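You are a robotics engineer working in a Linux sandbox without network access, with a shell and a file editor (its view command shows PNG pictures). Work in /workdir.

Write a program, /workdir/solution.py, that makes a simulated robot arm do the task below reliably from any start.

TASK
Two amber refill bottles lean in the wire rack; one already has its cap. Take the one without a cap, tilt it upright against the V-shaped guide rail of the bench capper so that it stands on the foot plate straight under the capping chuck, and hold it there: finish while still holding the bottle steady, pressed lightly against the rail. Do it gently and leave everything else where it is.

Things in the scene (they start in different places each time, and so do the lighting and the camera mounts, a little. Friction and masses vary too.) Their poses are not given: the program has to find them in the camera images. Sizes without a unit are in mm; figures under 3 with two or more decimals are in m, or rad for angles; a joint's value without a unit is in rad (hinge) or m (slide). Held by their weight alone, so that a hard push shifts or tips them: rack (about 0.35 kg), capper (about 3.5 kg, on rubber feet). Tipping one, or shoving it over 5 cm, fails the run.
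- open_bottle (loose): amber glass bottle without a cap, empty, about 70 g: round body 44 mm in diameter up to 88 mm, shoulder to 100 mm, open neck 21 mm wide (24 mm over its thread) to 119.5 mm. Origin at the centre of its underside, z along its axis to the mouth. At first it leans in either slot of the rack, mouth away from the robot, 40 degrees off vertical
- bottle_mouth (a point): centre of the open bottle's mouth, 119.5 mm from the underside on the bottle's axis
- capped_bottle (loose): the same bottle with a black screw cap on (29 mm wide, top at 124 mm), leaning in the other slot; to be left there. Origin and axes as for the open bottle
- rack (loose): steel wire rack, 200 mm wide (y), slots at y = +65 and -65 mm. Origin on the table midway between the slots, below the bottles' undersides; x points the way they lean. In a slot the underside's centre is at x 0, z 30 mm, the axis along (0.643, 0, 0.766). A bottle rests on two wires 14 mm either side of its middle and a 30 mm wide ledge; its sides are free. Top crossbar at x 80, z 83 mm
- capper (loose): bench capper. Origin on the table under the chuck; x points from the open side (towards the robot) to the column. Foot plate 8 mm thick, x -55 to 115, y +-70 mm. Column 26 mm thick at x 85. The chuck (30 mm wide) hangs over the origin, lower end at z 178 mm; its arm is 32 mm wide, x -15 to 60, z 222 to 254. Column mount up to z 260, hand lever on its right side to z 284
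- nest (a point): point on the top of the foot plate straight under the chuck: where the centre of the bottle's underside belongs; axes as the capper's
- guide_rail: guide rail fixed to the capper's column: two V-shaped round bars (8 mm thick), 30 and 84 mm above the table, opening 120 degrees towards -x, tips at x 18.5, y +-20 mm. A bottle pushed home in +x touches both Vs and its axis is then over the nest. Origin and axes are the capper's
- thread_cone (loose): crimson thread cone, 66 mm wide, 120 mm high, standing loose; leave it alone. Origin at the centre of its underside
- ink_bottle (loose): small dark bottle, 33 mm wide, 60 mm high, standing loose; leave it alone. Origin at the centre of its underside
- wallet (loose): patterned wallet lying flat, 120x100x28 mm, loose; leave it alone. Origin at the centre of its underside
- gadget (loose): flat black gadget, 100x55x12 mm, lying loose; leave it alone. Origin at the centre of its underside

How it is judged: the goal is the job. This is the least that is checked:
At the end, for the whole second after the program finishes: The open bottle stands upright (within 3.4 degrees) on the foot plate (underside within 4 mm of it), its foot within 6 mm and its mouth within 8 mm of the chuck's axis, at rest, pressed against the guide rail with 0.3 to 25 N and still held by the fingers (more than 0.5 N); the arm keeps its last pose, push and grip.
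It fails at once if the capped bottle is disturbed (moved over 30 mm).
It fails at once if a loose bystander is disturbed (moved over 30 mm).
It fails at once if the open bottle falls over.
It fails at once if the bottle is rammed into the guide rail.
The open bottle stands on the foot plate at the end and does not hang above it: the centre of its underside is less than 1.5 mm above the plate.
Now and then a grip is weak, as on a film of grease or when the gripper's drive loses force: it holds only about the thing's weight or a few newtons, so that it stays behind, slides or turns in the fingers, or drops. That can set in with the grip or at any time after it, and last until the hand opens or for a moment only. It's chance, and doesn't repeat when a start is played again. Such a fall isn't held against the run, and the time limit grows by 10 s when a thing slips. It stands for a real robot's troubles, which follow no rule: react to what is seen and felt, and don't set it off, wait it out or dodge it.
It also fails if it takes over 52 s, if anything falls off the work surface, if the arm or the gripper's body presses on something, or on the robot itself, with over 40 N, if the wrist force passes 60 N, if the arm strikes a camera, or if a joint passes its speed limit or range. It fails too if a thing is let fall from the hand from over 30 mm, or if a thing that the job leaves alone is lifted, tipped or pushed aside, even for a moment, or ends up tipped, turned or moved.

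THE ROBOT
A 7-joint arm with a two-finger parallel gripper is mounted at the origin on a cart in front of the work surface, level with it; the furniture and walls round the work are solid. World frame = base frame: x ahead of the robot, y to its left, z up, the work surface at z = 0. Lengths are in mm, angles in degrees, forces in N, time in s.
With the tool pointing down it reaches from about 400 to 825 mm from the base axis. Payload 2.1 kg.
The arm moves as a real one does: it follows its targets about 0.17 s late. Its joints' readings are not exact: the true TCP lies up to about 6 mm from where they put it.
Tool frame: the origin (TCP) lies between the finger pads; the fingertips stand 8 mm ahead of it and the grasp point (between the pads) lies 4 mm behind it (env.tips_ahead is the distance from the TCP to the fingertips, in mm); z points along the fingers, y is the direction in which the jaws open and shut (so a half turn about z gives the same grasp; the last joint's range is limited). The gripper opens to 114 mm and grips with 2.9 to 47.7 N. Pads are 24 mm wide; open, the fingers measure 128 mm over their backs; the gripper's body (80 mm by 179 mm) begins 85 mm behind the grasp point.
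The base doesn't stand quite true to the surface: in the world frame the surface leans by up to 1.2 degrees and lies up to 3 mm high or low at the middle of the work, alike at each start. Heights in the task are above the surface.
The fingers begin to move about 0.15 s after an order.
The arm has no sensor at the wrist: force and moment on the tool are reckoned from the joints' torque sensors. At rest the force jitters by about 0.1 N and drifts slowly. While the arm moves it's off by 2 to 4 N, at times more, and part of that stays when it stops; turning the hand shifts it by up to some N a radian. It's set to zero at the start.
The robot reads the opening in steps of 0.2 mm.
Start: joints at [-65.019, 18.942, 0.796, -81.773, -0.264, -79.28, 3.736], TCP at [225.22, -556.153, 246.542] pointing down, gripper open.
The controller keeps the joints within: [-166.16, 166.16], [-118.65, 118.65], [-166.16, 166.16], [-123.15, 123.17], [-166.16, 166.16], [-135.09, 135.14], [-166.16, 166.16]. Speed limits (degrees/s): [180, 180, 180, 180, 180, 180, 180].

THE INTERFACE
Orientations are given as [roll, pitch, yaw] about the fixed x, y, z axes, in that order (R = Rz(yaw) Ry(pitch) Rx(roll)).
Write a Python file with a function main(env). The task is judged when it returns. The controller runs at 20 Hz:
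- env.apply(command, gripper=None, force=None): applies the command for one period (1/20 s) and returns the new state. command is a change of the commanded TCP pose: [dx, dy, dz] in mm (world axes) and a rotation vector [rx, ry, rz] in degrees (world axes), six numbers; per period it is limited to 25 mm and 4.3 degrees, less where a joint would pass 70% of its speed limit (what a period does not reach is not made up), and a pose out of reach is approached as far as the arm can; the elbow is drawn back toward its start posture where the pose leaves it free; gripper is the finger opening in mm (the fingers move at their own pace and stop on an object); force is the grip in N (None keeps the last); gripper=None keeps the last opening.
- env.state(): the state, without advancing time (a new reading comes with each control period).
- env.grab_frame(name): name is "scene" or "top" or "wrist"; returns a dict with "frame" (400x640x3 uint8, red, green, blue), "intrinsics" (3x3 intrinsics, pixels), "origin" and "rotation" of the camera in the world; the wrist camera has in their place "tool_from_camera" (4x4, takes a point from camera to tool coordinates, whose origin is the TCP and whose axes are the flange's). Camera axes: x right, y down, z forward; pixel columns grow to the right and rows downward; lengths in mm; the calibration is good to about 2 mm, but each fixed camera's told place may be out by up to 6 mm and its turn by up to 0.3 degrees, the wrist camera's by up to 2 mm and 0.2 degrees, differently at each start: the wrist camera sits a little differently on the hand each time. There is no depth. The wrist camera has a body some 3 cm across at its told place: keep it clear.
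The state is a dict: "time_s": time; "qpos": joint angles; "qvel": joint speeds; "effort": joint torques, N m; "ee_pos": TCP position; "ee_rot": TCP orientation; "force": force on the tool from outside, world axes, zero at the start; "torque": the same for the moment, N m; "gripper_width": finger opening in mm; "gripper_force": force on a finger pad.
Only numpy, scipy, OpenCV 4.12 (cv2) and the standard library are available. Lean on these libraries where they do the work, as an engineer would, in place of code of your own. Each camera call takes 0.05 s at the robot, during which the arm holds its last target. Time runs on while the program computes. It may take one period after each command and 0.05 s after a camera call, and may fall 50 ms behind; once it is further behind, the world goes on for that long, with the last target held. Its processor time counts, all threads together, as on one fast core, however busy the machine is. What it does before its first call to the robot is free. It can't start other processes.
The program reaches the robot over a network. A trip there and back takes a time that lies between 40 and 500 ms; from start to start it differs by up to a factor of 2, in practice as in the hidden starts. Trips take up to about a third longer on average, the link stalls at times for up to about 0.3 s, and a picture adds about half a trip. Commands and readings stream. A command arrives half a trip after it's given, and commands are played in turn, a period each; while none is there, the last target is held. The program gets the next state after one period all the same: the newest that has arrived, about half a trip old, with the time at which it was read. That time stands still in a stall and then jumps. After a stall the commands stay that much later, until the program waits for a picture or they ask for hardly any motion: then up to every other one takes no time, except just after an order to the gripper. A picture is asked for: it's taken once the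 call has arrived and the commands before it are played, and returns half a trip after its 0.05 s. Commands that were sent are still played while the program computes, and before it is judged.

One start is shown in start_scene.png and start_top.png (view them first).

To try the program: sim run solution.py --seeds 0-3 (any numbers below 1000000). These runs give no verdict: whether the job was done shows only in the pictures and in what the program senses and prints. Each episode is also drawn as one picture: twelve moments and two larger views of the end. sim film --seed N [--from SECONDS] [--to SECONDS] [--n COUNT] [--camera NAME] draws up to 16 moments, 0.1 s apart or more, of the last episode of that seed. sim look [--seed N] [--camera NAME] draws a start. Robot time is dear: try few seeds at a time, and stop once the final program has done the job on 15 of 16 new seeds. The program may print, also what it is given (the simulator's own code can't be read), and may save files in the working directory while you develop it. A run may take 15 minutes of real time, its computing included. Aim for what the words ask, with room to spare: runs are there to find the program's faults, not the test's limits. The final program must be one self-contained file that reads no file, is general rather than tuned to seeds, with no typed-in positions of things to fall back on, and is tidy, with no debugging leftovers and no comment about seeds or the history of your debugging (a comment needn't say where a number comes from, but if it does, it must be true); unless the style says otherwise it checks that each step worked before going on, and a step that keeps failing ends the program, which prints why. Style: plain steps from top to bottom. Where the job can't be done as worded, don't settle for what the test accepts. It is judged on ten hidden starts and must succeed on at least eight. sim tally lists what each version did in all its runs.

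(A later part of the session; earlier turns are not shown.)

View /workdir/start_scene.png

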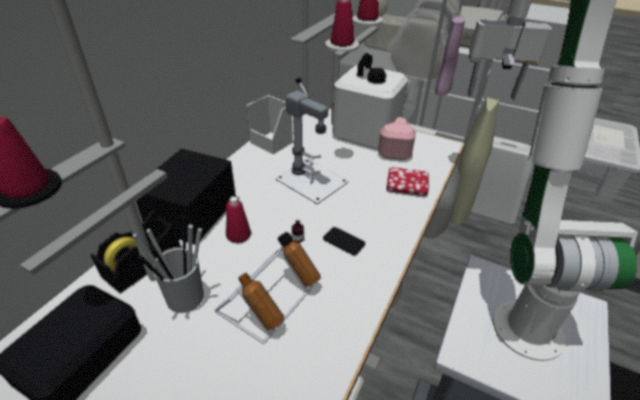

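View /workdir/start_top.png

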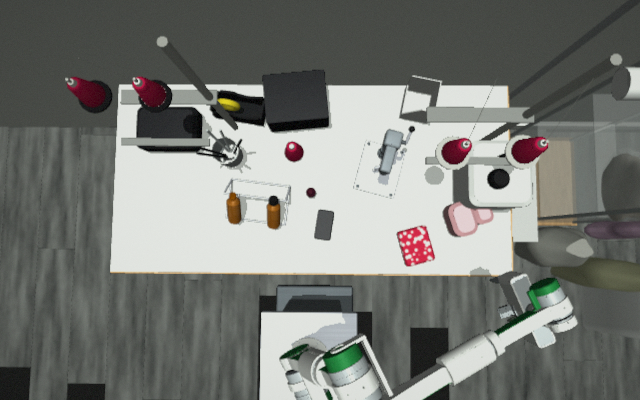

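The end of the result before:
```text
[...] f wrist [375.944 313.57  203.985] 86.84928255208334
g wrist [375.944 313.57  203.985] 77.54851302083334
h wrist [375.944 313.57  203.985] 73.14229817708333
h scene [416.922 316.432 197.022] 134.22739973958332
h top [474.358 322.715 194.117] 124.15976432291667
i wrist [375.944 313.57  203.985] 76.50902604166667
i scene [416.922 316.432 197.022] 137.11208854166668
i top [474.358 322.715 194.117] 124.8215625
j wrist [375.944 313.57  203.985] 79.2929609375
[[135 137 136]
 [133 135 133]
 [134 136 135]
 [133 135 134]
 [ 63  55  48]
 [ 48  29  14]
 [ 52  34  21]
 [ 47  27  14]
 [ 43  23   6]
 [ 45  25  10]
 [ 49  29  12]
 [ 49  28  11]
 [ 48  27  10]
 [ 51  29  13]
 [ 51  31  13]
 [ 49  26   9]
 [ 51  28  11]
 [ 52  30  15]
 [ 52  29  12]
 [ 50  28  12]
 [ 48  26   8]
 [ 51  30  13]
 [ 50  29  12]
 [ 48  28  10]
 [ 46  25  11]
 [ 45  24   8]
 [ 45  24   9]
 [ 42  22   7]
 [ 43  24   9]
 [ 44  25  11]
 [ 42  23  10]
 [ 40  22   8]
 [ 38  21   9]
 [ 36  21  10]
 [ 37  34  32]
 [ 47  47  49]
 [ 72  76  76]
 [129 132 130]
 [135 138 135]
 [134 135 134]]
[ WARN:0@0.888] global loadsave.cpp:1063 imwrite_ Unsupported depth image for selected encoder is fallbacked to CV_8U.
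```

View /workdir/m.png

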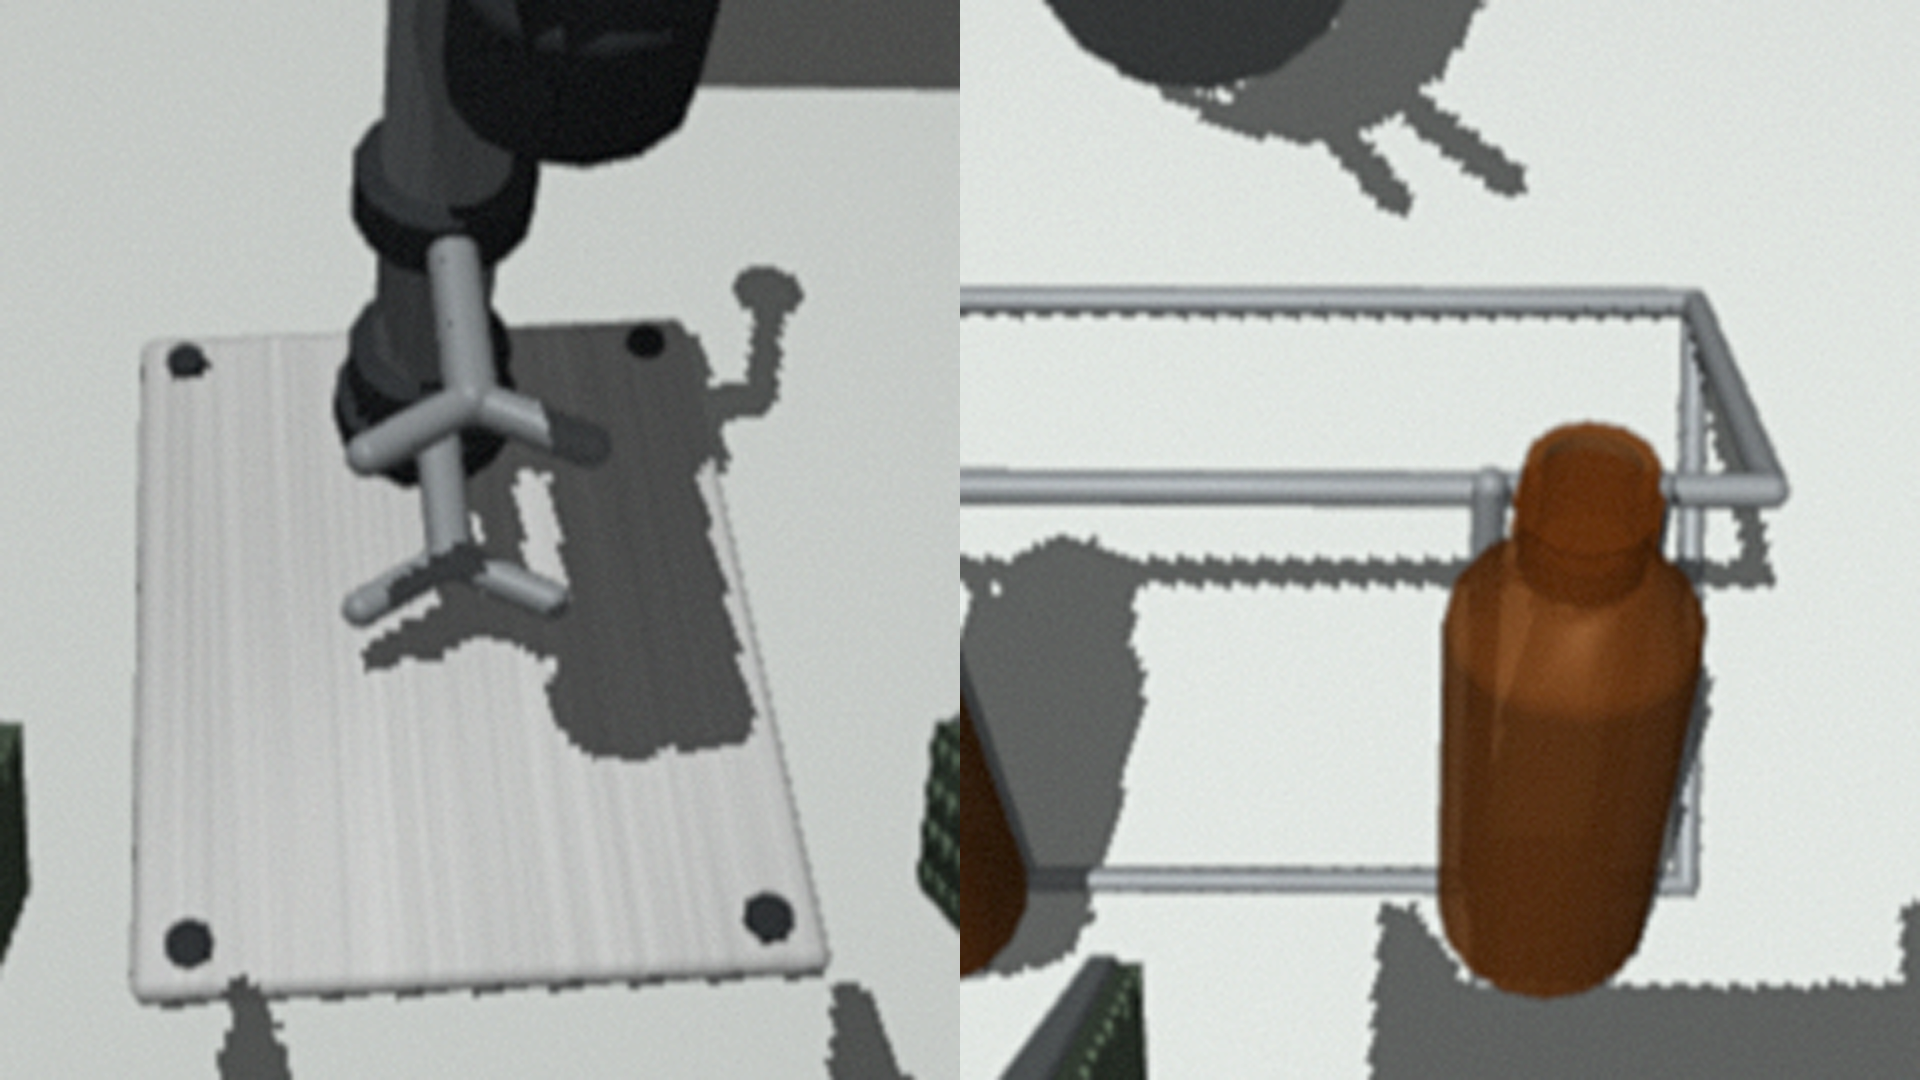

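```bash
cd /workdir; cat > dev/screws.py <<'E'
from dev.u import *
from scipy.optimize import least_squares
log,fr=pickle.load(open('data/p1.pkl','rb'))
d={f[0]:f for f in fr if f[1]=='wrist'}
g={'a':[(79,167),(161,107),None,None],'b':[(288,176),(395,159),(267,44),None],'c':[(289,254),(409,234),(269,121),(374,106)],'g':[(289,157),(399,138),(266,17),None],
'h':[(291,235),(418,215),(271,102),(379,86)],'i':[(283,303),(425,279),(265,156),(378,141)],'j':[(287,296),(432,289),(286,150),(401,145)]}
def cen(im,p):
    G=im.astype(float).mean(2);u,v=p;r=9;P=G[v-r:v+r+1,u-r:u+r+1];Y,X=np.mgrid[-r:r+1,-r:r+1]
    lo=np.median(P[np.hypot(X,Y)<2.5]);hi=np.percentile(P[(np.hypot(X,Y)>7)&(np.hypot(X,Y)<9)],40)
    w=np.clip(((hi-P)/(hi-lo)-.3)/.4,0,1)*(np.hypot(X,Y)<8.5)
    return np.array([u+(w*X).sum()/w.sum(),v+(w*Y).sum()/w.sum()]),np.sqrt(w.sum()/np.pi)
def cam(f):
    T=np.eye(4);T[:3,:3]=RR(f[3]['ee_rot']);T[:3,3]=f[3]['ee_pos'];return T@f[2]['tool_from_camera']
obs={k:[None if p is None else cen(d[k][2]['frame'],p)[0] for p in v] for k,v in g.items()}
K=d['a'][2]['intrinsics']
def proj(T,X,k1=0):
    c=(np.atleast_2d(X)-T[:3,3])@T[:3,:3];n=c[:,:2]/c[:,2:];n=n*(1+k1*(n**2).sum(1,keepdims=True));return n*K[0,0]+K[:2,2]
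S=[]
for i in range(4):
    r=least_squares(lambda X:np.concatenate([proj(cam(d[k]),X)[0]-o[i] for k,o in obs.items() if o[i] is not None]),[600,-190,8]);S.append(r.x);print(r.x,r.fun)
S=np.array(S);print(np.linalg.norm(S[:,None]-S,axis=2))
for ins in (9,10,11,12):
  M=np.array([[-55+ins,70-ins,8.5],[-55+ins,ins-70,8.5],[115-ins,70-ins,8.5],[115-ins,ins-70,8.5]])
  print(ins)
  for k in 'chij':
    def W(x,X): return X@RR(x[3:]).T+x[:3]
    r=least_squares(lambda x:(proj(cam(d[k]),W(x,M))-np.array(obs[k])).ravel(),[617,-190,0,0,0,-8]);print(k,r.x,r.fun.round(2),cen(d[k][2]['frame'],g[k][0])[1])
    if k=='j' and ins==10:
        X=np.array([[-55,70,8],[-55,-70,8],[115,-70,8],[115,70,8]]);pl=proj(cam(d[k]),W(r.x,X))
        im=np.clip(cv2.resize(d[k][2]['frame'][:,:,::-1],None,fx=5,fy=5,interpolation=cv2.INTER_CUBIC)*1.7,0,255).astype(np.uint8)
        D=lambda X,c:cv2.polylines(im,[np.int32((proj(cam(d[k]),W(r.x,np.array(X)))+.5)*5)],c,(0,0,255),1)
        D(X,True)
        for z in (30,84): D([[18.5,20,z],[30,0,z],[18.5,-20,z]],False)
        t=np.linspace(0,6.3,40);D(np.c_[15*np.cos(t),15*np.sin(t),178+0*t],True)
        cv2.imwrite('m.png',im[:1650,1200:2400])
E
python3 -m dev.screws
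```

View /workdir/m.png

```text
[ 570.565 -128.89    16.864] [ 0.372  1.216 -0.304 -0.193 -0.953 -1.126 -2.379 -1.231  0.421 -0.943  1.396  1.009  1.071  1.131]
[ 555.701 -242.833   15.515] [ 0.489  0.991 -0.683 -0.635 -0.98  -1.299 -2.659 -2.019  0.524 -0.787  1.598  1.206  1.113  1.5  ]
[ 712.777 -148.375   23.013] [-0.207  1.158 -0.855 -0.896 -2.832 -0.101  0.707 -1.186  1.771  0.579  1.156  0.731]
[ 704.642 -262.317   15.379] [-1.045 -0.067 -0.275 -1.315  0.704  0.668  0.451  0.713]
[[  0.    114.916 143.673 189.161]
 [114.916   0.    183.443 150.21 ]
 [143.673 183.443   0.    114.487]
 [189.161 150.21  114.487   0.   ]]
9
c [ 614.306 -196.278  -13.371   -0.471   -4.102   -7.179] [ 0.32  0.22 -0.65 -0.92 -1.36  0.17  1.74  0.6 ] 5.1417909549955825
h [ 615.834 -195.364  -11.173    0.805   -2.858   -7.151] [ 0.33 -0.03 -0.41 -0.34 -0.94  0.14  1.05  0.29] 5.5045040092803745
i [ 616.228 -194.356   -8.728    0.742   -3.006   -7.084] [ 0.28  0.05 -0.43 -0.46 -1.04  0.13  1.25  0.37] 6.2302848820229295
j [ 616.426 -194.116   -8.627    0.59    -2.908   -7.164] [ 0.33 -0.02 -0.38 -0.41 -1.16  0.1   1.23  0.43] 6.1256870033774025
10
c [ 611.775 -195.125   -7.669   -0.572   -3.825   -7.219] [ 0.3   0.24 -0.62 -0.88 -1.27  0.15  1.64  0.57] 5.1417909549955825
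h [ 612.942 -194.102   -5.92     0.72    -2.622   -7.19 ] [ 0.3  -0.02 -0.38 -0.31 -0.86  0.12  0.96  0.26] 5.5045040092803745
i [ 613.659 -193.26    -3.876    0.66    -2.775   -7.119] [ 0.25  0.06 -0.4  -0.43 -0.94  0.11  1.14  0.34] 6.2302848820229295
j [ 613.773 -193.149   -3.753    0.52    -2.674   -7.195] [ 0.3  -0.02 -0.35 -0.38 -1.06  0.09  1.13  0.39] 6.1256870033774025
11
c [ 609.239 -193.971   -1.956   -0.672   -3.538   -7.26 ] [ 0.28  0.25 -0.59 -0.84 -1.18  0.13  1.54  0.54] 5.1417909549955825
h [ 610.046 -192.84    -0.661    0.636   -2.379   -7.23 ] [ 0.27 -0.02 -0.35 -0.28 -0.77  0.11  0.87  0.23] 5.5045040092803745
i [ 611.087 -192.164    0.983    0.577   -2.537   -7.156] [ 0.22  0.06 -0.36 -0.39 -0.85  0.09  1.03  0.31] 6.2302848820229295
j [ 611.118 -192.182    1.128    0.449   -2.433   -7.226] [ 0.27 -0.01 -0.32 -0.34 -0.96  0.08  1.03  0.36] 6.1256870033774025
12
c [ 606.7   -192.816    3.769   -0.77    -3.243   -7.302] [ 0.26  0.26 -0.56 -0.8  -1.08  0.1   1.43  0.5 ] 5.1417909549955825
h [ 607.149 -191.576    4.606    0.55    -2.13    -7.271] [ 0.24 -0.01 -0.31 -0.25 -0.69  0.1   0.78  0.21] 5.5045040092803745
i [ 608.513 -191.067    5.85     0.493   -2.293   -7.193] [ 0.2   0.07 -0.33 -0.36 -0.75  0.07  0.92  0.28] 6.2302848820229295
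j [ 608.46  -191.215    6.015    0.379   -2.186   -7.258] [ 0.24 -0.   -0.29 -0.31 -0.86  0.07  0.92  0.32] 6.1256870033774025
```

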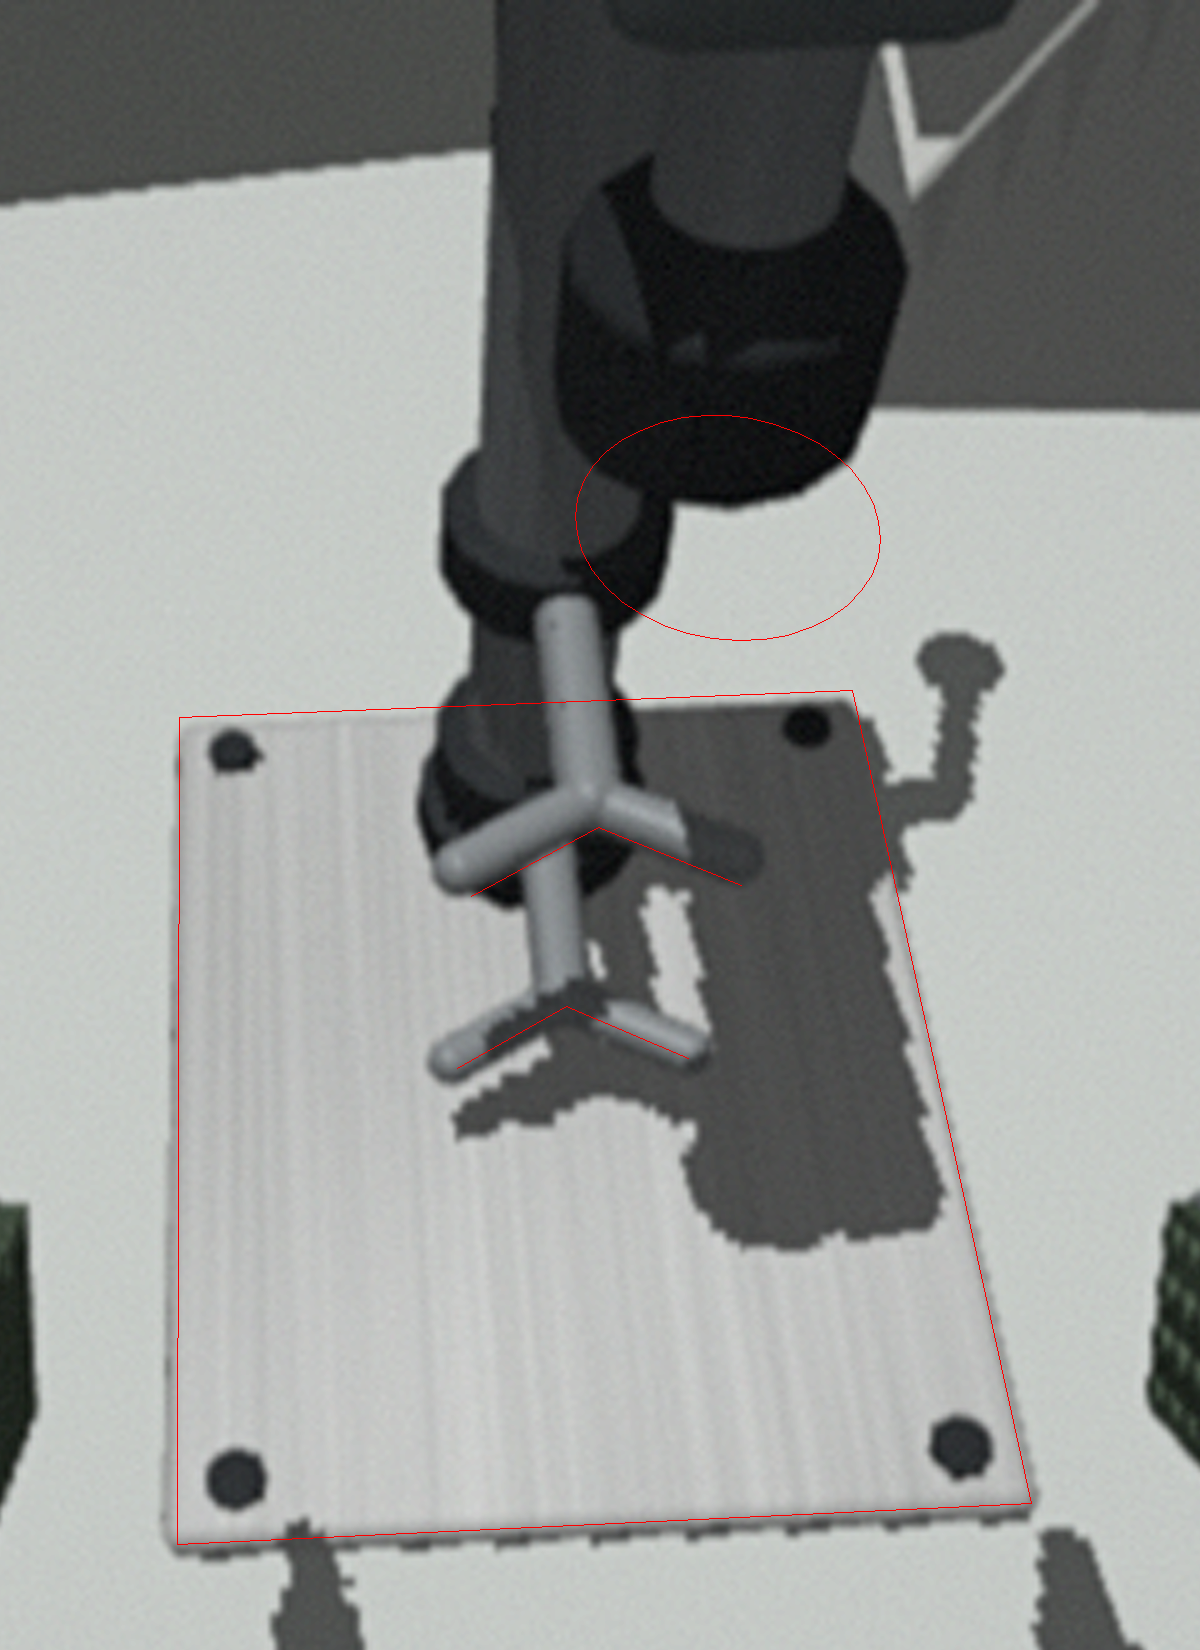

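```bash
cd /workdir; cat > dev/screws2.py <<'E'
import io,contextlib
with contextlib.redirect_stdout(io.StringIO()):
    from dev.screws import *
# straightness of gripper body edge and table edge
G=d['j'][2]['frame'].astype(float).mean(2)
print([round(float(378+np.sum((G[378:398,x:x+10].mean(1)-G[396,x:x+10].mean())/(G[378,x:x+10].mean()-G[396,x:x+10].mean()))),2) for x in range(10,630,40)])
p0=pickle.load(open('data/p0.pkl','rb'))
for nm,im,a,b in (('a',d['a'][2]['frame'],(205,385),(636,54)),('top',p0['top']['frame'],(115,273),(480,277)),('scene',p0['scene']['frame'],(345,398),(455,160))):
    G=im.astype(np.float32); G=G[...,0]-G[...,2]; a=np.array(a,float);b=np.array(b,float);t=(b-a)/np.linalg.norm(b-a);n=np.array([-t[1],t[0]])
    o=[]
    for s in np.linspace(.03,.97,12):
        P=a+s*(b-a)+np.arange(-8,8.1,.5)[:,None,None]*n+np.arange(-8,9)[None,:,None]*t
        v=cv2.remap(G,P[...,0].astype('f4'),P[...,1].astype('f4'),cv2.INTER_LINEAR).mean(1);v=np.clip(v-v.max()*.4,0,None);o.append((v*np.arange(-8,8.1,.5)).sum()/v.sum())
    print(nm,np.round(o,2))
px=lambda p:(np.array(p)+[1200,0])/5-.5
X=np.array([[18.5,20,84],[30,0,84],[18.5,-20,84],[18.5,20,30],[18.5,-20,30],[115,70,7],[115,-70,7],[-55,70,7],[-55,-70,7]])
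U=px([(453,871),(597,797),(741,857),(449,1061),(691,1048),(176,722),(860,699),(163,1543),(1038,1504)])
W=lambda x,X: X@RR(x[3:6]).T+x[:3]
T=cam(d['j'])
for dist in (0,1):
    r=least_squares(lambda x:(proj(T,W(x,X),x[6]*dist)-U).ravel(),[617,-190,0,0,0,-8,0]);print(r.x,r.fun.round(1))
    for z in (8,9,10):
        print(z,[least_squares(lambda s:proj(T,W(r.x,np.r_[s,z]),r.x[6]*dist)[0]-o,[0,0]).x.round(1) for o in obs['j']])
print(obs['j'],px([(236,1479),(961,1446),(233,751),(806,727)]))
E
python3 -m dev.screws2
```

```text
[379.23, 389.06, 388.83, 391.16, 388.55, 387.05, 387.06, 386.84, 387.16, 387.13, 386.69, 387.09, 378.08, 387.13, 386.92, 387.28]
a [1.02 1.11 1.22 1.29 1.31 1.24 1.45 1.57 1.55 1.59 1.67 1.7 ]
top [ 1.2   1.11  0.87  0.66  0.58  0.37  0.31  0.2   0.01 -0.11 -0.28 -0.41]
scene [-0.09 -0.28 -0.45 -0.69 -0.89 -1.08 -1.3  -1.52 -1.76 -1.94 -2.13 -2.38]
[ 611.002 -191.63     3.304    0.118   -0.34    -7.731    0.   ] [ 1.6 -0.6 -1.1  0.6 -0.7  0.1  0.6 -0.5 -0.5  0.2  0.6 -0.1 -0.8 -0.5 -0.3  0.   0.6  0.6]
8 [array([-45.6,  58. ]), array([-45.1, -59. ]), array([105.4,  58.6]), array([106.3, -58.3])]
9 [array([-45.9,  57.9]), array([-45.4, -58.7]), array([104.5,  58.5]), array([105.5, -57.9])]
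10 [array([-46.3,  57.9]), array([-45.7, -58.4]), array([103.7,  58.4]), array([104.7, -57.6])]
[ 608.905 -191.424    6.35    -0.21    -0.316   -7.807   -0.098] [ 1.4 -0.7 -1.1  0.4 -0.5 -0.   0.7 -0.2  0.   0.4  0.6 -0.1 -0.5 -0.5 -0.4  0.6 -0.2  0.1]
8 [array([-45. ,  57.9]), array([-45.1, -59.2]), array([105.3,  58.6]), array([106.3, -57.8])]
9 [array([-45.3,  57.8]), array([-45.5, -58.8]), array([104.5,  58.5]), array([105.4, -57.5])]
10 [array([-45.6,  57.8]), array([-45.8, -58.5]), array([103.6,  58.4]), array([104.6, -57.2])]
[array([286.795, 295.512]), array([431.747, 288.968]), array([286.284, 149.998]), array([400.944, 144.998])] [[286.7 295.3]
 [431.7 288.7]
 [286.1 149.7]
 [400.7 144.9]]
```

```bash
cd /workdir; python3 -c "
from dev.u import *
d=pickle.load(open('data/p0.pkl','rb'))
def draw(n):
    f=d[n];return cv2.resize(f['frame'][:,:,::-1],None,fx=2,fy=2,interpolation=cv2.INTER_CUBIC)
cv2.imwrite('m.png',np.vstack([draw('top'),draw('scene')]))
"
```

View /workdir/m.png

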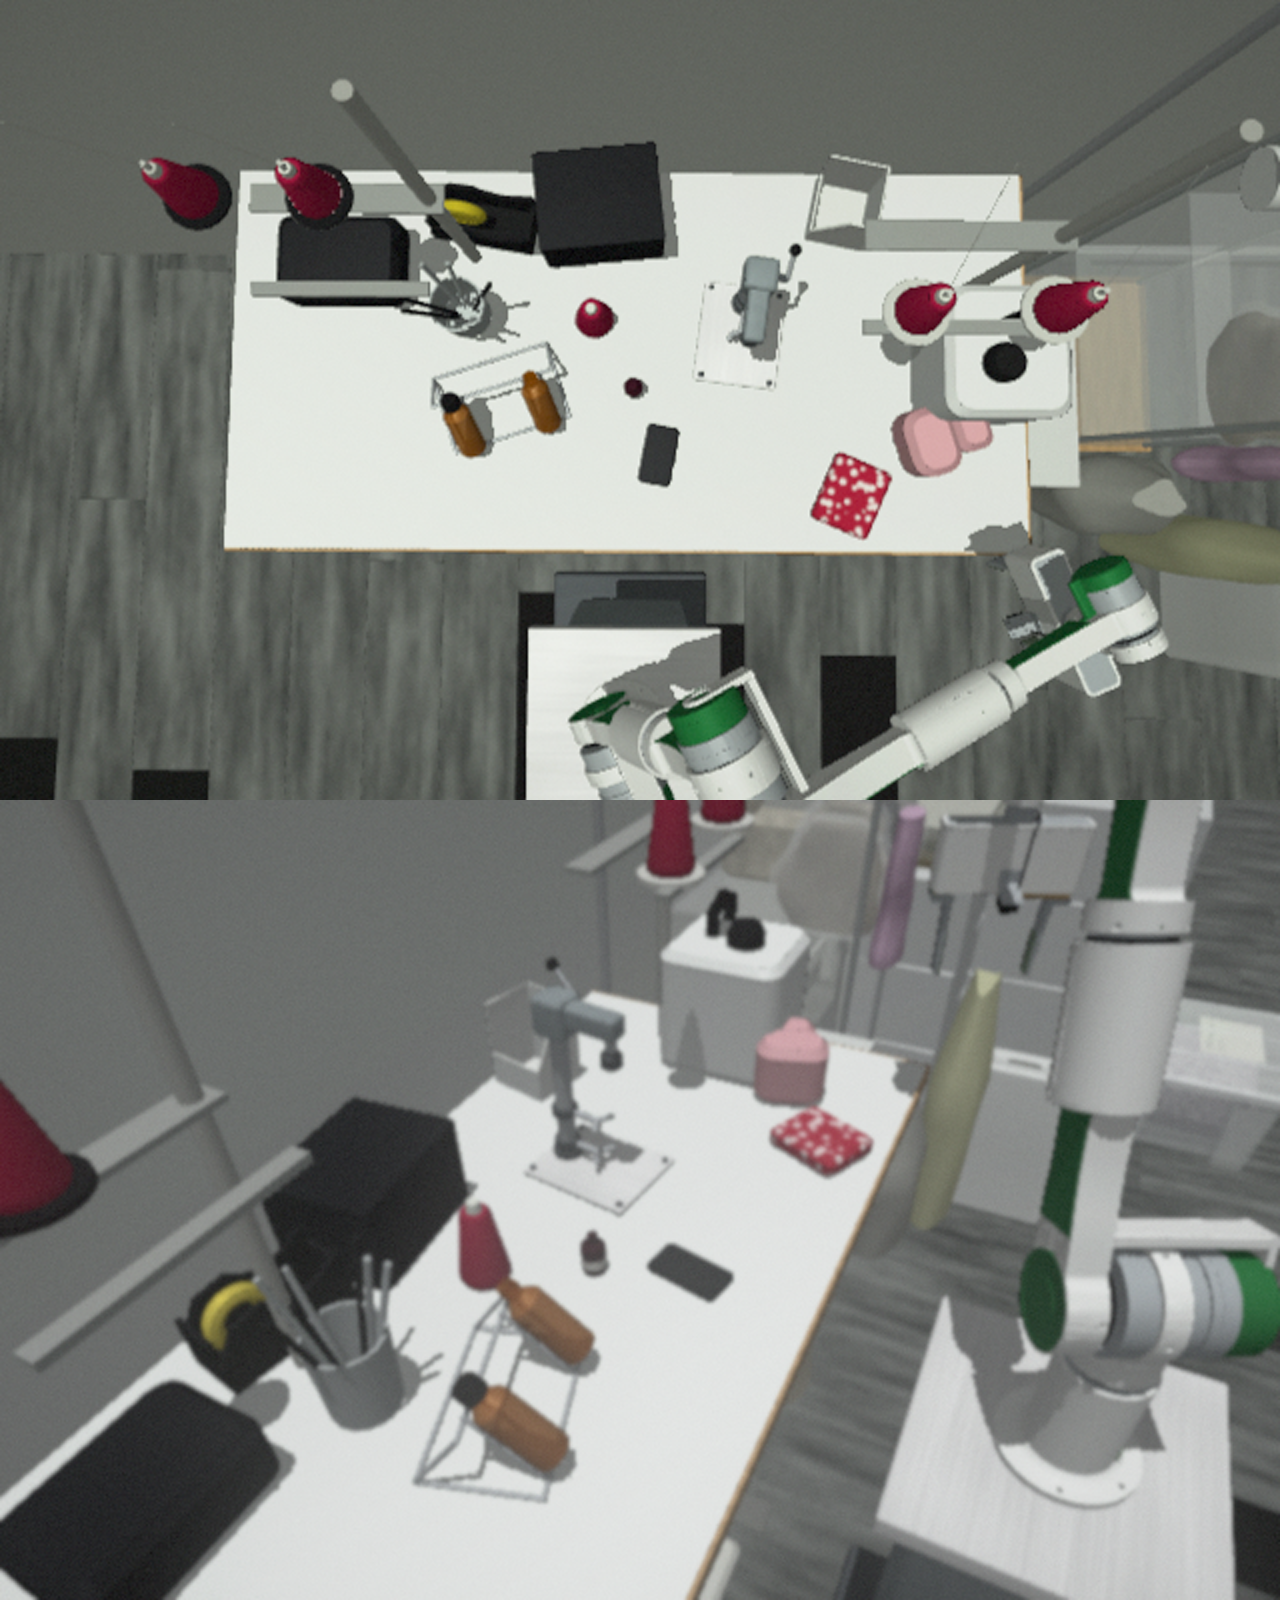

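```bash
cd /workdir; python3 -c "
from dev.u import *
d=pickle.load(open('data/p0.pkl','rb'))
def ray(n,p):
    f=d[n];r=RR(f['rotation'])@np.linalg.solve(f['intrinsics'],[p[0]/2,p[1]/2,1]);return f['origin'],r/np.linalg.norm(r)
def tri(a,b):
    o1,r1=ray('top',a);o2,r2=ray('scene',(b[0],b[1]-800));t=np.linalg.lstsq(np.c_[r1,-r2],o2-o1,rcond=None)[0];return (o1+t[0]*r1+o2+t[1]*r2)/2,np.linalg.norm(o1+t[0]*r1-o2-t[1]*r2)
print('leftbar end',tri((429,289),(303,1154)),tri((251,289),(25,1358)))
print('right cone',tri((920,312),(671,872)))
print('pink top',tri((975,432),(798,1025)))
print('pens',tri((489,284),(385,1262)),tri((402,307),(287,1268)))
print('knob',tri((795,250),(552,964)))
"
```

```text
leftbar end (array([654.61 , 260.411, 332.18 ]), np.float64(9.74478842069452)) (array([654.892, 500.231, 334.768]), np.float64(6.002267169319518))
right cone (array([ 621.687, -395.6  ,  361.309]), np.float64(7.018449572745953))
pink top (array([ 472.083, -563.4  ,   86.929]), np.float64(9.379296191531239))
pens (array([687.321, 200.787, 140.615]), np.float64(38.38609412268525)) (array([644.344, 316.753, 254.187]), np.float64(6.546845639997603))
knob (array([ 724.002, -245.499,  275.193]), np.float64(8.92555600387048))
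```

```bash
cd /workdir; cat > solution.py <<'E'
"""Take the open bottle from the rack and hold it upright in the capper's guide rail."""
from itertools import permutations
from typing import NamedTuple

import cv2
import numpy as np
from scipy.optimize import least_squares
from scipy.spatial.transform import Rotation

PERIOD = 0.05
X, Y, Z = np.eye(3)

BODY = [(0, 21.0), (2, 22.0), (88, 22.0), (94, 18.5), (100, 10.5)]
NECK = [(105, 12.0), (117, 12.0), (119.5, 10.5)]
THROAT = [(100, 10.5), (119.5, 10.5)]
RACK_LEAN = 40.0
PLATE_TOP = 8.0
SCREWS = np.array([[-45, 58, 9], [-45, -58, 9], [105, 58, 9], [105, -58, 9]], float)
SCREW_RADIUS = 4.5

GRASP_HEIGHT = 48.0
GRASP_DEPTH = 6.0
HAND_PITCH = 50.0
HAND_SWING = 24.0
OPENING = 74.0
GRIP = 18.0


class Failure(Exception):
    pass


def unit(v):
    return v / np.linalg.norm(v)


def turn(axis, degrees):
    return Rotation.from_rotvec(np.multiply(axis, degrees), degrees=True).as_matrix()


def rotvec(matrix):
    return Rotation.from_matrix(matrix).as_rotvec(degrees=True)


def bearing(v):
    return np.degrees(np.arctan2(v[1], v[0]))


def angle_between(a, b):
    return np.degrees(np.arctan2(np.linalg.norm(np.cross(a, b)), a @ b))


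def pose(position, rotation):
    result = np.eye(4)
    result[:3, :3], result[:3, 3] = rotation, position
    return result


def pose_from_rpy(position, rpy):
    return pose(position, Rotation.from_euler("xyz", rpy, degrees=True).as_matrix())


def shifted(frame, offset):
    return pose(frame[:3, 3] + offset, frame[:3, :3])


def transform(frame, points):
    return np.asarray(points, float) @ frame[:3, :3].T + frame[:3, 3]


def hand_rotation(heading, pitch):
    return turn(Z, heading) @ turn(Y, pitch - 90) @ turn(X, 180)


class Bottle(NamedTuple):
    foot: np.ndarray
    axis: np.ndarray

    def at(self, height):
        return self.foot + height * self.axis

    def moved(self, frame):
        return Bottle(transform(frame, self.foot), frame[:3, :3] @ self.axis)


class View:
    def __init__(self, picture, hand):
        self.intrinsics = np.asarray(picture["intrinsics"], float)
        self.hand = hand
        if "tool_from_camera" in picture:
            self.camera = hand @ picture["tool_from_camera"]
        else:
            self.camera = pose_from_rpy(picture["origin"], picture["rotation"])
        image = picture["frame"].astype(np.float32)
        sample = image[::8, ::8].reshape(-1, 3)
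        brightness = sample.min(axis=1)
        white = np.median(sample[brightness >= np.percentile(brightness, 85)], axis=0)
        self.image = image / white
        self.grey = cv2.cvtColor(self.image, cv2.COLOR_RGB2GRAY)

    def project(self, points):
        rays = (points - self.camera[:3, 3]) @ self.camera[:3, :3] @ self.intrinsics.T
        return rays[..., :2] / np.maximum(rays[..., 2:], 1.0)

    def pixels_per_mm(self, point):
        return self.intrinsics[0, 0] / max((point - self.camera[:3, 3]) @ self.camera[:3, 2], 1.0)

    def at_height(self, pixel, height):
        ray = self.camera[:3, :3] @ np.linalg.solve(self.intrinsics, [*pixel, 1.0])
        return self.camera[:3, 3] + ray * (height - self.camera[2, 3]) / ray[2]

    def value(self, image, points):
        pixels = self.project(np.atleast_2d(points)).astype(np.float32)
        return cv2.remap(image, pixels[None], None, cv2.INTER_LINEAR)[0]


class Robot:
    def __init__(self, env):
        self.env = env
        self.state = env.state()
        self.target = self.hand

    @property
    def hand(self):
        return pose_from_rpy(self.state["ee_pos"], self.state["ee_rot"])

    def step_to(self, target, **gripper):
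        shift = target[:3, 3] - self.target[:3, 3]
        rotation = rotvec(target[:3, :3] @ self.target[:3, :3].T)
        self.state = self.env.apply(np.r_[shift, rotation], **gripper)
        self.target = target

    def wait(self, seconds, **gripper):
        states = []
        for _ in range(round(seconds / PERIOD)):
            self.step_to(self.target, **gripper)
            gripper = {}
            states.append(self.state)
        return states

    def settle(self):
        states = self.wait(0.35)
        for _ in range(25):
            old, new = states[-3], states[-1]
            elapsed = new["time_s"] - old["time_s"]
            if elapsed > 0 and np.linalg.norm(new["ee_pos"] - old["ee_pos"]) < 3.0 * elapsed:
                break
            states += self.wait(PERIOD)
        self.target = self.hand

    def move(self, *goals, speed=250.0, settle=True):
        for goal in goals:
            start = self.target
            swing = bearing(goal[:3, 3]) - bearing(start[:3, 3])
            unswung = pose(np.zeros(3), turn(Z, -swing)) @ goal
            shift = unswung[:3, 3] - start[:3, 3]
            rotation = rotvec(unswung[:3, :3] @ start[:3, :3].T)
            length = np.linalg.norm(goal[:3, 3] - start[:3, 3])
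            angle = np.linalg.norm(rotation + swing * Z)
            steps = int((0.35 + max(length / speed, angle / 45)) / PERIOD)
            for share in (1 - np.cos(np.pi * np.arange(1, steps + 1) / steps)) / 2:
                local = pose(start[:3, 3] + share * shift, turn(rotation, share) @ start[:3, :3])
                self.step_to(pose(np.zeros(3), turn(Z, share * swing)) @ local)
        if settle:
            self.settle()

    def look(self, camera):
        picture = self.env.grab_frame(camera)
        self.state = self.env.state()
        return View(picture, self.hand)


def amber_mask(view):
    red, green, blue = cv2.split(cv2.GaussianBlur(view.image, (0, 0), 0.7))
    warmth = red - blue
    hue_fits = (green - blue > 0.17 * warmth) & (green - blue < 0.68 * warmth)
    core = (hue_fits & (warmth > 0.45 * red) & (warmth > 0.05)).astype(np.uint8)
    core = cv2.morphologyEx(core, cv2.MORPH_OPEN, np.ones((3, 3), np.uint8))
    level = cv2.dilate(warmth * core, np.ones((5, 5), np.uint8))
    return (hue_fits & (level > 0) & (warmth > 0.5 * level)).astype(np.uint8)


def amber_outlines(view):
    contours, _ = cv2.findContours(amber_mask(view), cv2.RETR_EXTERNAL, cv2.CHAIN_APPROX_NONE)
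    return [contour for contour in contours if cv2.contourArea(contour) > 120]


def across(axis):
    side = unit(np.cross(axis, X if abs(axis[2]) > 0.95 else Z))
    return np.array([side, np.cross(side, axis)])


RING = np.array([(np.cos(a), np.sin(a)) for a in np.linspace(0, 2 * np.pi, 32, endpoint=False)])


def silhouette(view, bottle):
    ring = RING @ across(bottle.axis)
    parts = [np.vstack([bottle.at(h) + r * ring for h, r in part]) for part in (BODY, NECK, THROAT)]
    pixels = [view.project(part) for part in parts]
    return [p[cv2.convexHull(p.astype(np.float32), returnPoints=False)[:, 0]] for p in pixels]


def outside_by(points, hulls):
    distances = []
    for hull in hulls:
        edges = np.roll(hull, -1, axis=0) - hull
        normals = edges[:, ::-1] * [1, -1] / (np.linalg.norm(edges, axis=1)[:, None] + 1e-9)
        distances.append((points @ normals.T - (hull * normals).sum(axis=1)).max(axis=1))
    return np.min(distances, axis=0)


def fit_bottle(view, outline, guess, spread_mm, spread_deg):
    points = outline[::max(1, len(outline) // 150), 0].astype(float)
    tilts = across(guess.axis)

    def bottle(p):
        axis = unit(guess.axis + np.radians(p[3:]) @ tilts)
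        return Bottle(guess.at(GRASP_HEIGHT) + p[:3] - GRASP_HEIGHT * axis, axis)

    def misfit(p):
        return outside_by(points, silhouette(view, bottle(p))) + 0.45

    def residuals(p, scale):
        error = misfit(p)
        robust = np.sign(error) * scale * np.sqrt(np.log1p((error / scale) ** 2))
        return np.r_[0.3 * robust, p[:3] / spread_mm, p[3:] / spread_deg]

    p = np.zeros(5)
    for scale in (6.0, 0.8):
        p = least_squares(residuals, p, args=(scale,), max_nfev=15, ftol=1e-3, xtol=1e-3).x
    return bottle(p), np.mean(np.abs(misfit(p)) < 1.5)


def outline_near(view, point):
    pixel = tuple(map(float, view.project(point)))
    outlines = amber_outlines(view)
    if not outlines:
        raise Failure("no amber bottle in view")
    return max(outlines, key=lambda outline: cv2.pointPolygonTest(outline, pixel, True))


def centre_of(outline):
    moments = cv2.moments(outline)
    return np.array([moments["m10"], moments["m01"]]) / moments["m00"]


def find_rack_bottles(top):
    centres = [top.at_height(centre_of(outline), 70.0) for outline in amber_outlines(top)]
    pairs = [(a, b) for a, b in permutations(centres, 2) if a[1] > b[1] and abs(np.linalg.norm(a - b) - 130) < 15]
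    if len(pairs) != 1:
        raise Failure("the rack's two bottles are not in the top picture")
    left, right = pairs[0]
    axis = turn(Z, bearing(left - right) - 90) @ turn(Y, RACK_LEAN) @ Z
    bottles = [Bottle(centre - 52 * axis, axis) for centre in (left, right)]
    smooth = cv2.blur(top.image[..., 0], (3, 3))
    return sorted(bottles, key=lambda bottle: -top.value(smooth, bottle.at(116))[0])


def dark_dots(view, radius):
    size = 2 * int(1.6 * radius + 1) + 1
    grey = cv2.GaussianBlur(view.grey, (0, 0), 0.6)
    background = cv2.morphologyEx(grey, cv2.MORPH_CLOSE, np.ones((size, size), np.uint8))
    contrast = 1 - grey / (background + 0.02)
    count, labels, stats, centres = cv2.connectedComponentsWithStats((contrast > 0.25).astype(np.uint8))
    return [centres[i] for i in range(1, count) if stats[i, 2:4].max() <= size and stats[i, 4] >= 2]


def find_capper(top):
    dots = np.array([top.at_height(dot, SCREWS[0, 2]) for dot in dark_dots(top, 1.6)])
    gaps = np.linalg.norm(dots[:, None] - dots, axis=2)
    head = [[x, 0, 254] for x in range(0, 100, 10)]
    plate = [[x, y, PLATE_TOP] for x in (-40, -20, 0, 30, 60) for y in (-45, 45)]
    red, blue = top.image[..., 0], top.image[..., 2]
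    best, best_score = None, 0
    for i, j in permutations(range(4), 2):
        span = SCREWS[j] - SCREWS[i]
        for a, b in np.argwhere(np.abs(gaps - np.linalg.norm(span)) < 6) if i < j else []:
            rotation = turn(Z, bearing(dots[b] - dots[a]) - bearing(span))
            capper = pose((dots[a] + dots[b] - rotation @ (SCREWS[i] + SCREWS[j])) / 2, rotation)
            if rotation[0, 0] < 0.3:
                continue
            misses = np.linalg.norm(transform(capper, SCREWS)[:, None] - dots, axis=2).min(axis=1)
            on_head = transform(capper, head)
            blue_grey = np.mean(top.value(blue, on_head) > 1.04 * top.value(red, on_head))
            bright = np.mean(top.value(top.grey, transform(capper, plate)) > 0.6)
            score = np.sum(np.exp(-(misses / 6) ** 2)) + 2 * blue_grey + bright
            if score > best_score:
                best, best_score = capper, score
    if best_score < 4:
        raise Failure("the capper is not in the top picture")
    return best


def find_screw(view, expected, reach_mm):
    scale = view.pixels_per_mm(expected)
    radius, pixel = SCREW_RADIUS * scale, view.project(expected)
    half = int(reach_mm * scale + 2 * radius)
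    corner = np.round(pixel).astype(int) - half
    patch = cv2.getRectSubPix(view.grey, (2 * half + 1,) * 2, tuple(map(float, corner + half)))
    grey = cv2.GaussianBlur(patch, (0, 0), 0.7)
    kernel = cv2.getStructuringElement(cv2.MORPH_ELLIPSE, (2 * int(1.4 * radius) + 1,) * 2)
    background = cv2.morphologyEx(grey, cv2.MORPH_CLOSE, kernel)
    smooth = cv2.blur(grey, (3, 3))
    darkest = cv2.erode(smooth, kernel)
    mask = (grey < 0.7 * background) & (grey < (darkest + background) / 2)
    mask = cv2.morphologyEx(mask.astype(np.uint8), cv2.MORPH_OPEN, np.ones((3, 3), np.uint8))
    _, _, stats, centres = cv2.connectedComponentsWithStats(mask)
    found = []
    for (_, _, width, height, area), centre in zip(stats[1:], centres[1:] + corner):
        disc_like = 0.5 < area / (np.pi * radius ** 2) < 1.4 and max(width, height) < 2.6 * radius
        if disc_like and np.linalg.norm(centre - pixel) < reach_mm * scale:
            found.append(centre)
    return min(found, key=lambda centre: np.linalg.norm(centre - pixel), default=None)


def fit_capper(view, guess, spread_mm, spread_deg):
    found = [find_screw(view, screw, 3 * spread_mm + 3) for screw in transform(guess, SCREWS)]
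    seen = [i for i, pixel in enumerate(found) if pixel is not None]
    if not seen:
        return guess, 0

    def capper(p):
        return pose(guess[:3, 3] + p[:3], turn(p[3:], 1) @ guess[:3, :3])

    def residuals(p):
        error = view.project(transform(capper(p), SCREWS[seen])) - [found[i] for i in seen]
        return np.r_[error.ravel() / 0.3, p[:3] / spread_mm, p[3:] / spread_deg]

    fit = least_squares(residuals, np.zeros(6))
    print("  capper", seen, fit.x.round(2), (fit.fun[:-6] * 0.3).round(1))
    return capper(fit.x), len(seen)


def grasp_pose(bottle, approach):
    inward = unit(approach - (approach @ bottle.axis) * bottle.axis)
    pitch = np.radians(HAND_PITCH)
    z = np.cos(pitch) * inward - np.sin(pitch) * bottle.axis
    x = np.sin(pitch) * inward + np.cos(pitch) * bottle.axis
    return pose(bottle.at(GRASP_HEIGHT) + (8 - GRASP_DEPTH) * z, np.c_[x, np.cross(z, x), z])


def bottle_in_hand(view, expected):
    guess = expected.moved(view.hand)
    bottle, agreement = fit_bottle(view, outline_near(view, guess.at(88)), guess, 5.0, 5.0)
    held = bottle.moved(np.linalg.inv(view.hand))
    print("  held", held.at(GRASP_HEIGHT).round(2), held.axis.round(3), np.degrees(np.arctan2(-held.axis[2], held.axis[0])).round(2), round(agreement, 2))
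    return held


def nest_pose(capper, held, offset=(0, 0, 0)):
    nest = transform(capper, PLATE_TOP * Z + offset)
    rotation = hand_rotation(bearing(capper[:3, 3]) + HAND_SWING, HAND_PITCH)
    righting, _ = Rotation.align_vectors([capper[:3, 2]], [rotation @ held.axis])
    rotation = righting.as_matrix() @ rotation
    return pose(nest - rotation @ held.foot, rotation)


def feel(robot, direction, travel, speed, threshold):
    forces = []
    for i in range(int(travel / speed / PERIOD)):
        robot.step_to(shifted(robot.target, direction * speed * PERIOD))
        forces.append(-robot.state["force"] @ direction)
        if i > 20 and np.mean(forces[-3:]) - np.median(forces[10:20]) > threshold:
            return True
    return False


def main(env):
    robot = Robot(env)
    top = robot.look("top")
    bottle, capped = find_rack_bottles(top)
    capper = find_capper(top)
    print("top", bottle, capper[:3, 3], bearing(capper[:3, 0]))

    heading = bearing(capper[:3, 3]) + HAND_SWING / 2
    robot.wait(PERIOD, gripper=114, force=GRIP)
    robot.move(pose(transform(capper, [-95, -25, 150]), hand_rotation(heading, 60)))
    capper, screws = fit_capper(robot.look("wrist"), capper, 7.0, 3.0)
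    print("capper", capper[:3, 3], capper[:3, 2])

    grasp = grasp_pose(bottle, -Z)
    above = shifted(grasp, 85 * Z - 30 * grasp[:3, 0])
    robot.move(shifted(robot.target, 30 * Z - 30 * X), above)
    view = robot.look("wrist")
    bottle, agreement = fit_bottle(view, outline_near(view, bottle.at(50)), bottle, 8.0, 2.0)
    print("bottle", bottle, agreement)
    grasp = grasp_pose(bottle, -Z)
    robot.wait(PERIOD, gripper=OPENING)
    robot.move(shifted(grasp, 35 * Z))
    view = robot.look("wrist")
    bottle, agreement = fit_bottle(view, outline_near(view, bottle.at(50)), bottle, 3.0, 2.0)
    print("bottle", bottle, agreement)
    grasp = grasp_pose(bottle, -Z)
    robot.move(grasp, speed=80)
    held = bottle.moved(np.linalg.inv(robot.hand))
    held = bottle_in_hand(robot.look("wrist"), held)
    robot.wait(1.3, gripper=20, force=GRIP)
    print("grip", robot.state["gripper_width"], robot.state["gripper_force"])
    held = bottle_in_hand(robot.look("wrist"), held)
    robot.move(shifted(robot.target, 20 * Z), speed=60)
    held = bottle_in_hand(robot.look("wrist"), held)

    robot.move(shifted(robot.target, 70 * Z - 20 * grasp[:3, 0]), settle=False)
    over = nest_pose(capper, held, (-75, 0, 70))
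    robot.move(over)
    view = robot.look("wrist")
    held = bottle_in_hand(view, held)
    capper, screws = fit_capper(view, capper, 3.0, 0.4)
    for offset in ((-35, 0, 20), (-8, 0, 6)):
        robot.move(nest_pose(capper, held, offset), speed=100)
        view = robot.look("wrist")
        held = bottle_in_hand(view, held)
        capper, screws = fit_capper(view, capper, 2.0, 0.3)
        print("in capper", held.moved(np.linalg.inv(capper) @ view.hand))
    robot.move(nest_pose(capper, held, (-6, 0, 6)), speed=100)
    for direction in (-capper[:3, 2], capper[:3, 0]):
        print("feel", robot.state["time_s"], feel(robot, direction, 11, 3.0, 4.0), robot.state["time_s"])
        robot.wait(1.0)
        view = robot.look("wrist")
        held = bottle_in_hand(view, held)
        capper, screws = fit_capper(view, capper, 1.0, 0.2)
        print("in capper", held.moved(np.linalg.inv(capper) @ view.hand))
    robot.wait(1.0)
    robot.look("scene")
E
cat > dev/rec.py <<'E'


_main = main
def main(env):
    import pickle, time, traceback
    np.set_printoptions(precision=3, suppress=True)
    log, frames = [], []
    class Proxy:
        tips_ahead = env.tips_ahead
        def state(self): return env.state()
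        def apply(self, c, **k):
            s = env.apply(c, **k); log.append((np.array(c), k, s)); return s
        def grab_frame(self, n):
            f = env.grab_frame(n); frames.append((len(log), n, f, env.state())); return f
    try:
        _main(Proxy())
    except Exception:
        print(traceback.format_exc())
    finally:
        name = "data/r_%d.pkl" % (int(frames[0][2]["origin"][0] * 1000) % 100000)
        print("end", env.state()["time_s"], name)
        pickle.dump((log, frames), open(name, "wb"))
E
cat > dev/off1.py <<'E'
from dev.u import *
import solution as S, time
log,fr=pickle.load(open('data/p1.pkl','rb'))
V=lambda f:S.View(f[2],S.pose_from_rpy(f[3]['ee_pos'],f[3]['ee_rot']))
t=time.process_time();top=V(fr[0]);b=S.find_rack_bottles(top);print(b,time.process_time()-t);c=S.find_capper(top);print(c,time.process_time()-t)
ims=[]
for f in fr:
    if f[1]!='wrist':continue
    v=V(f)
    if f[0] in 'bcghij':
        t=time.process_time();cc,n=S.fit_capper(v,c,7,3);print(f[0],cc[:3,3],cc[:3,2],S.bearing(cc[:3,0]),time.process_time()-t)
    if f[0] in 'def':
        t=time.process_time();o=S.outline_near(v,b[0].at(50));bb,a=S.fit_bottle(v,o,b[0],8,2);print(f[0],bb,a,time.process_time()-t)
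        im=np.clip(cv2.resize(v.image[:,:,::-1],None,fx=5,fy=5,interpolation=cv2.INTER_CUBIC)*300,0,255).astype(np.uint8)
        for h in S.silhouette(v,bb): cv2.polylines(im,[np.int32((h+.5)*5)],True,(255,0,0),1)
        for p in o[:,0]: cv2.circle(im,tuple(map(int,(p+.5)*5)),1,(0,255,0))
        u,w=np.int32(v.project(bb.at(60))*5);ims.append(im[max(w-450,0):max(w-450,0)+900,u-250:u+250])
cv2.imwrite('m.png',np.hstack(ims))
E
python3 -m dev.off1
```

View /workdir/m.png

```text
[Bottle(foot=array([491.09 , 126.765,  30.166]), axis=array([0.599, 0.234, 0.766])), Bottle(foot=array([444.248, 246.887,  30.166]), axis=array([0.599, 0.234, 0.766]))] 0.09924760499999996
[[   0.992    0.126    0.     615.132]
 [  -0.126    0.992    0.    -188.826]
 [   0.       0.       1.       0.   ]
 [   0.       0.       0.       1.   ]] 0.6113479820000003
  capper [0, 1, 2, 3] [-7.04 -3.98  4.25 -2.77 -0.75 -0.78] [-0.1  0.3 -0.  -0.2  0.3 -0.2 -0.2  0.1]
b [ 608.088 -192.808    4.248] [-0.013  0.048  0.999] -8.020079718182494 0.06330877800000012
  capper [0, 1, 2, 3] [-7.33 -4.35  2.26 -0.67 -0.34 -0.48] [ 0.   0.1 -0.1 -0.1 -0.1 -0.   0.2  0.1]
c [ 607.806 -193.172    2.26 ] [-0.006  0.012  1.   ] -7.739748679726038 0.054645216000000385
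d Bottle(foot=array([484.395, 121.851,  23.416]), axis=array([0.621, 0.2  , 0.758])) 0.9681978798586572 0.16395321200000001
e Bottle(foot=array([485.384, 122.078,  24.955]), axis=array([0.621, 0.2  , 0.758])) 0.9333333333333333 0.12662328000000045
f Bottle(foot=array([485.661, 119.37 ,  23.611]), axis=array([0.616, 0.2  , 0.762])) 0.9565217391304348 0.17026705599999925
  capper [0, 1, 2] [-9.13 -5.62  3.08 -0.15  0.17 -0.69] [ 0. -0. -0. -0.  0.  0.]
g [ 606.005 -194.45     3.077] [0.003 0.003 1.   ] -7.955202871968193 0.03776822699999993
  capper [0, 1, 2, 3] [-6.53 -3.07  3.15 -0.34 -0.24 -0.33] [ 0.  -0.1 -0.   0.  -0.   0.   0.  -0. ]
h [ 608.601 -191.896    3.15 ] [-0.004  0.006  1.   ] -7.592357859133103 0.03895997899999948
  capper [0, 1, 2, 3] [-5.02 -2.63  4.07  0.01 -0.55 -0.18] [-0.   0.1 -0.  -0.1  0.  -0.1  0.   0.1]
i [ 610.108 -191.452    4.068] [-0.01 -0.    1.  ] -7.442524317836801 0.05129126299999953
  capper [0, 1, 2, 3] [-5.22 -2.56  4.71 -0.14 -0.29 -0.24] [-0.   0.1 -0.  -0.1  0.1 -0.  -0.   0. ]
j [ 609.912 -191.387    4.714] [-0.005  0.002  1.   ] -7.503548456005986 0.04772128299999956
```

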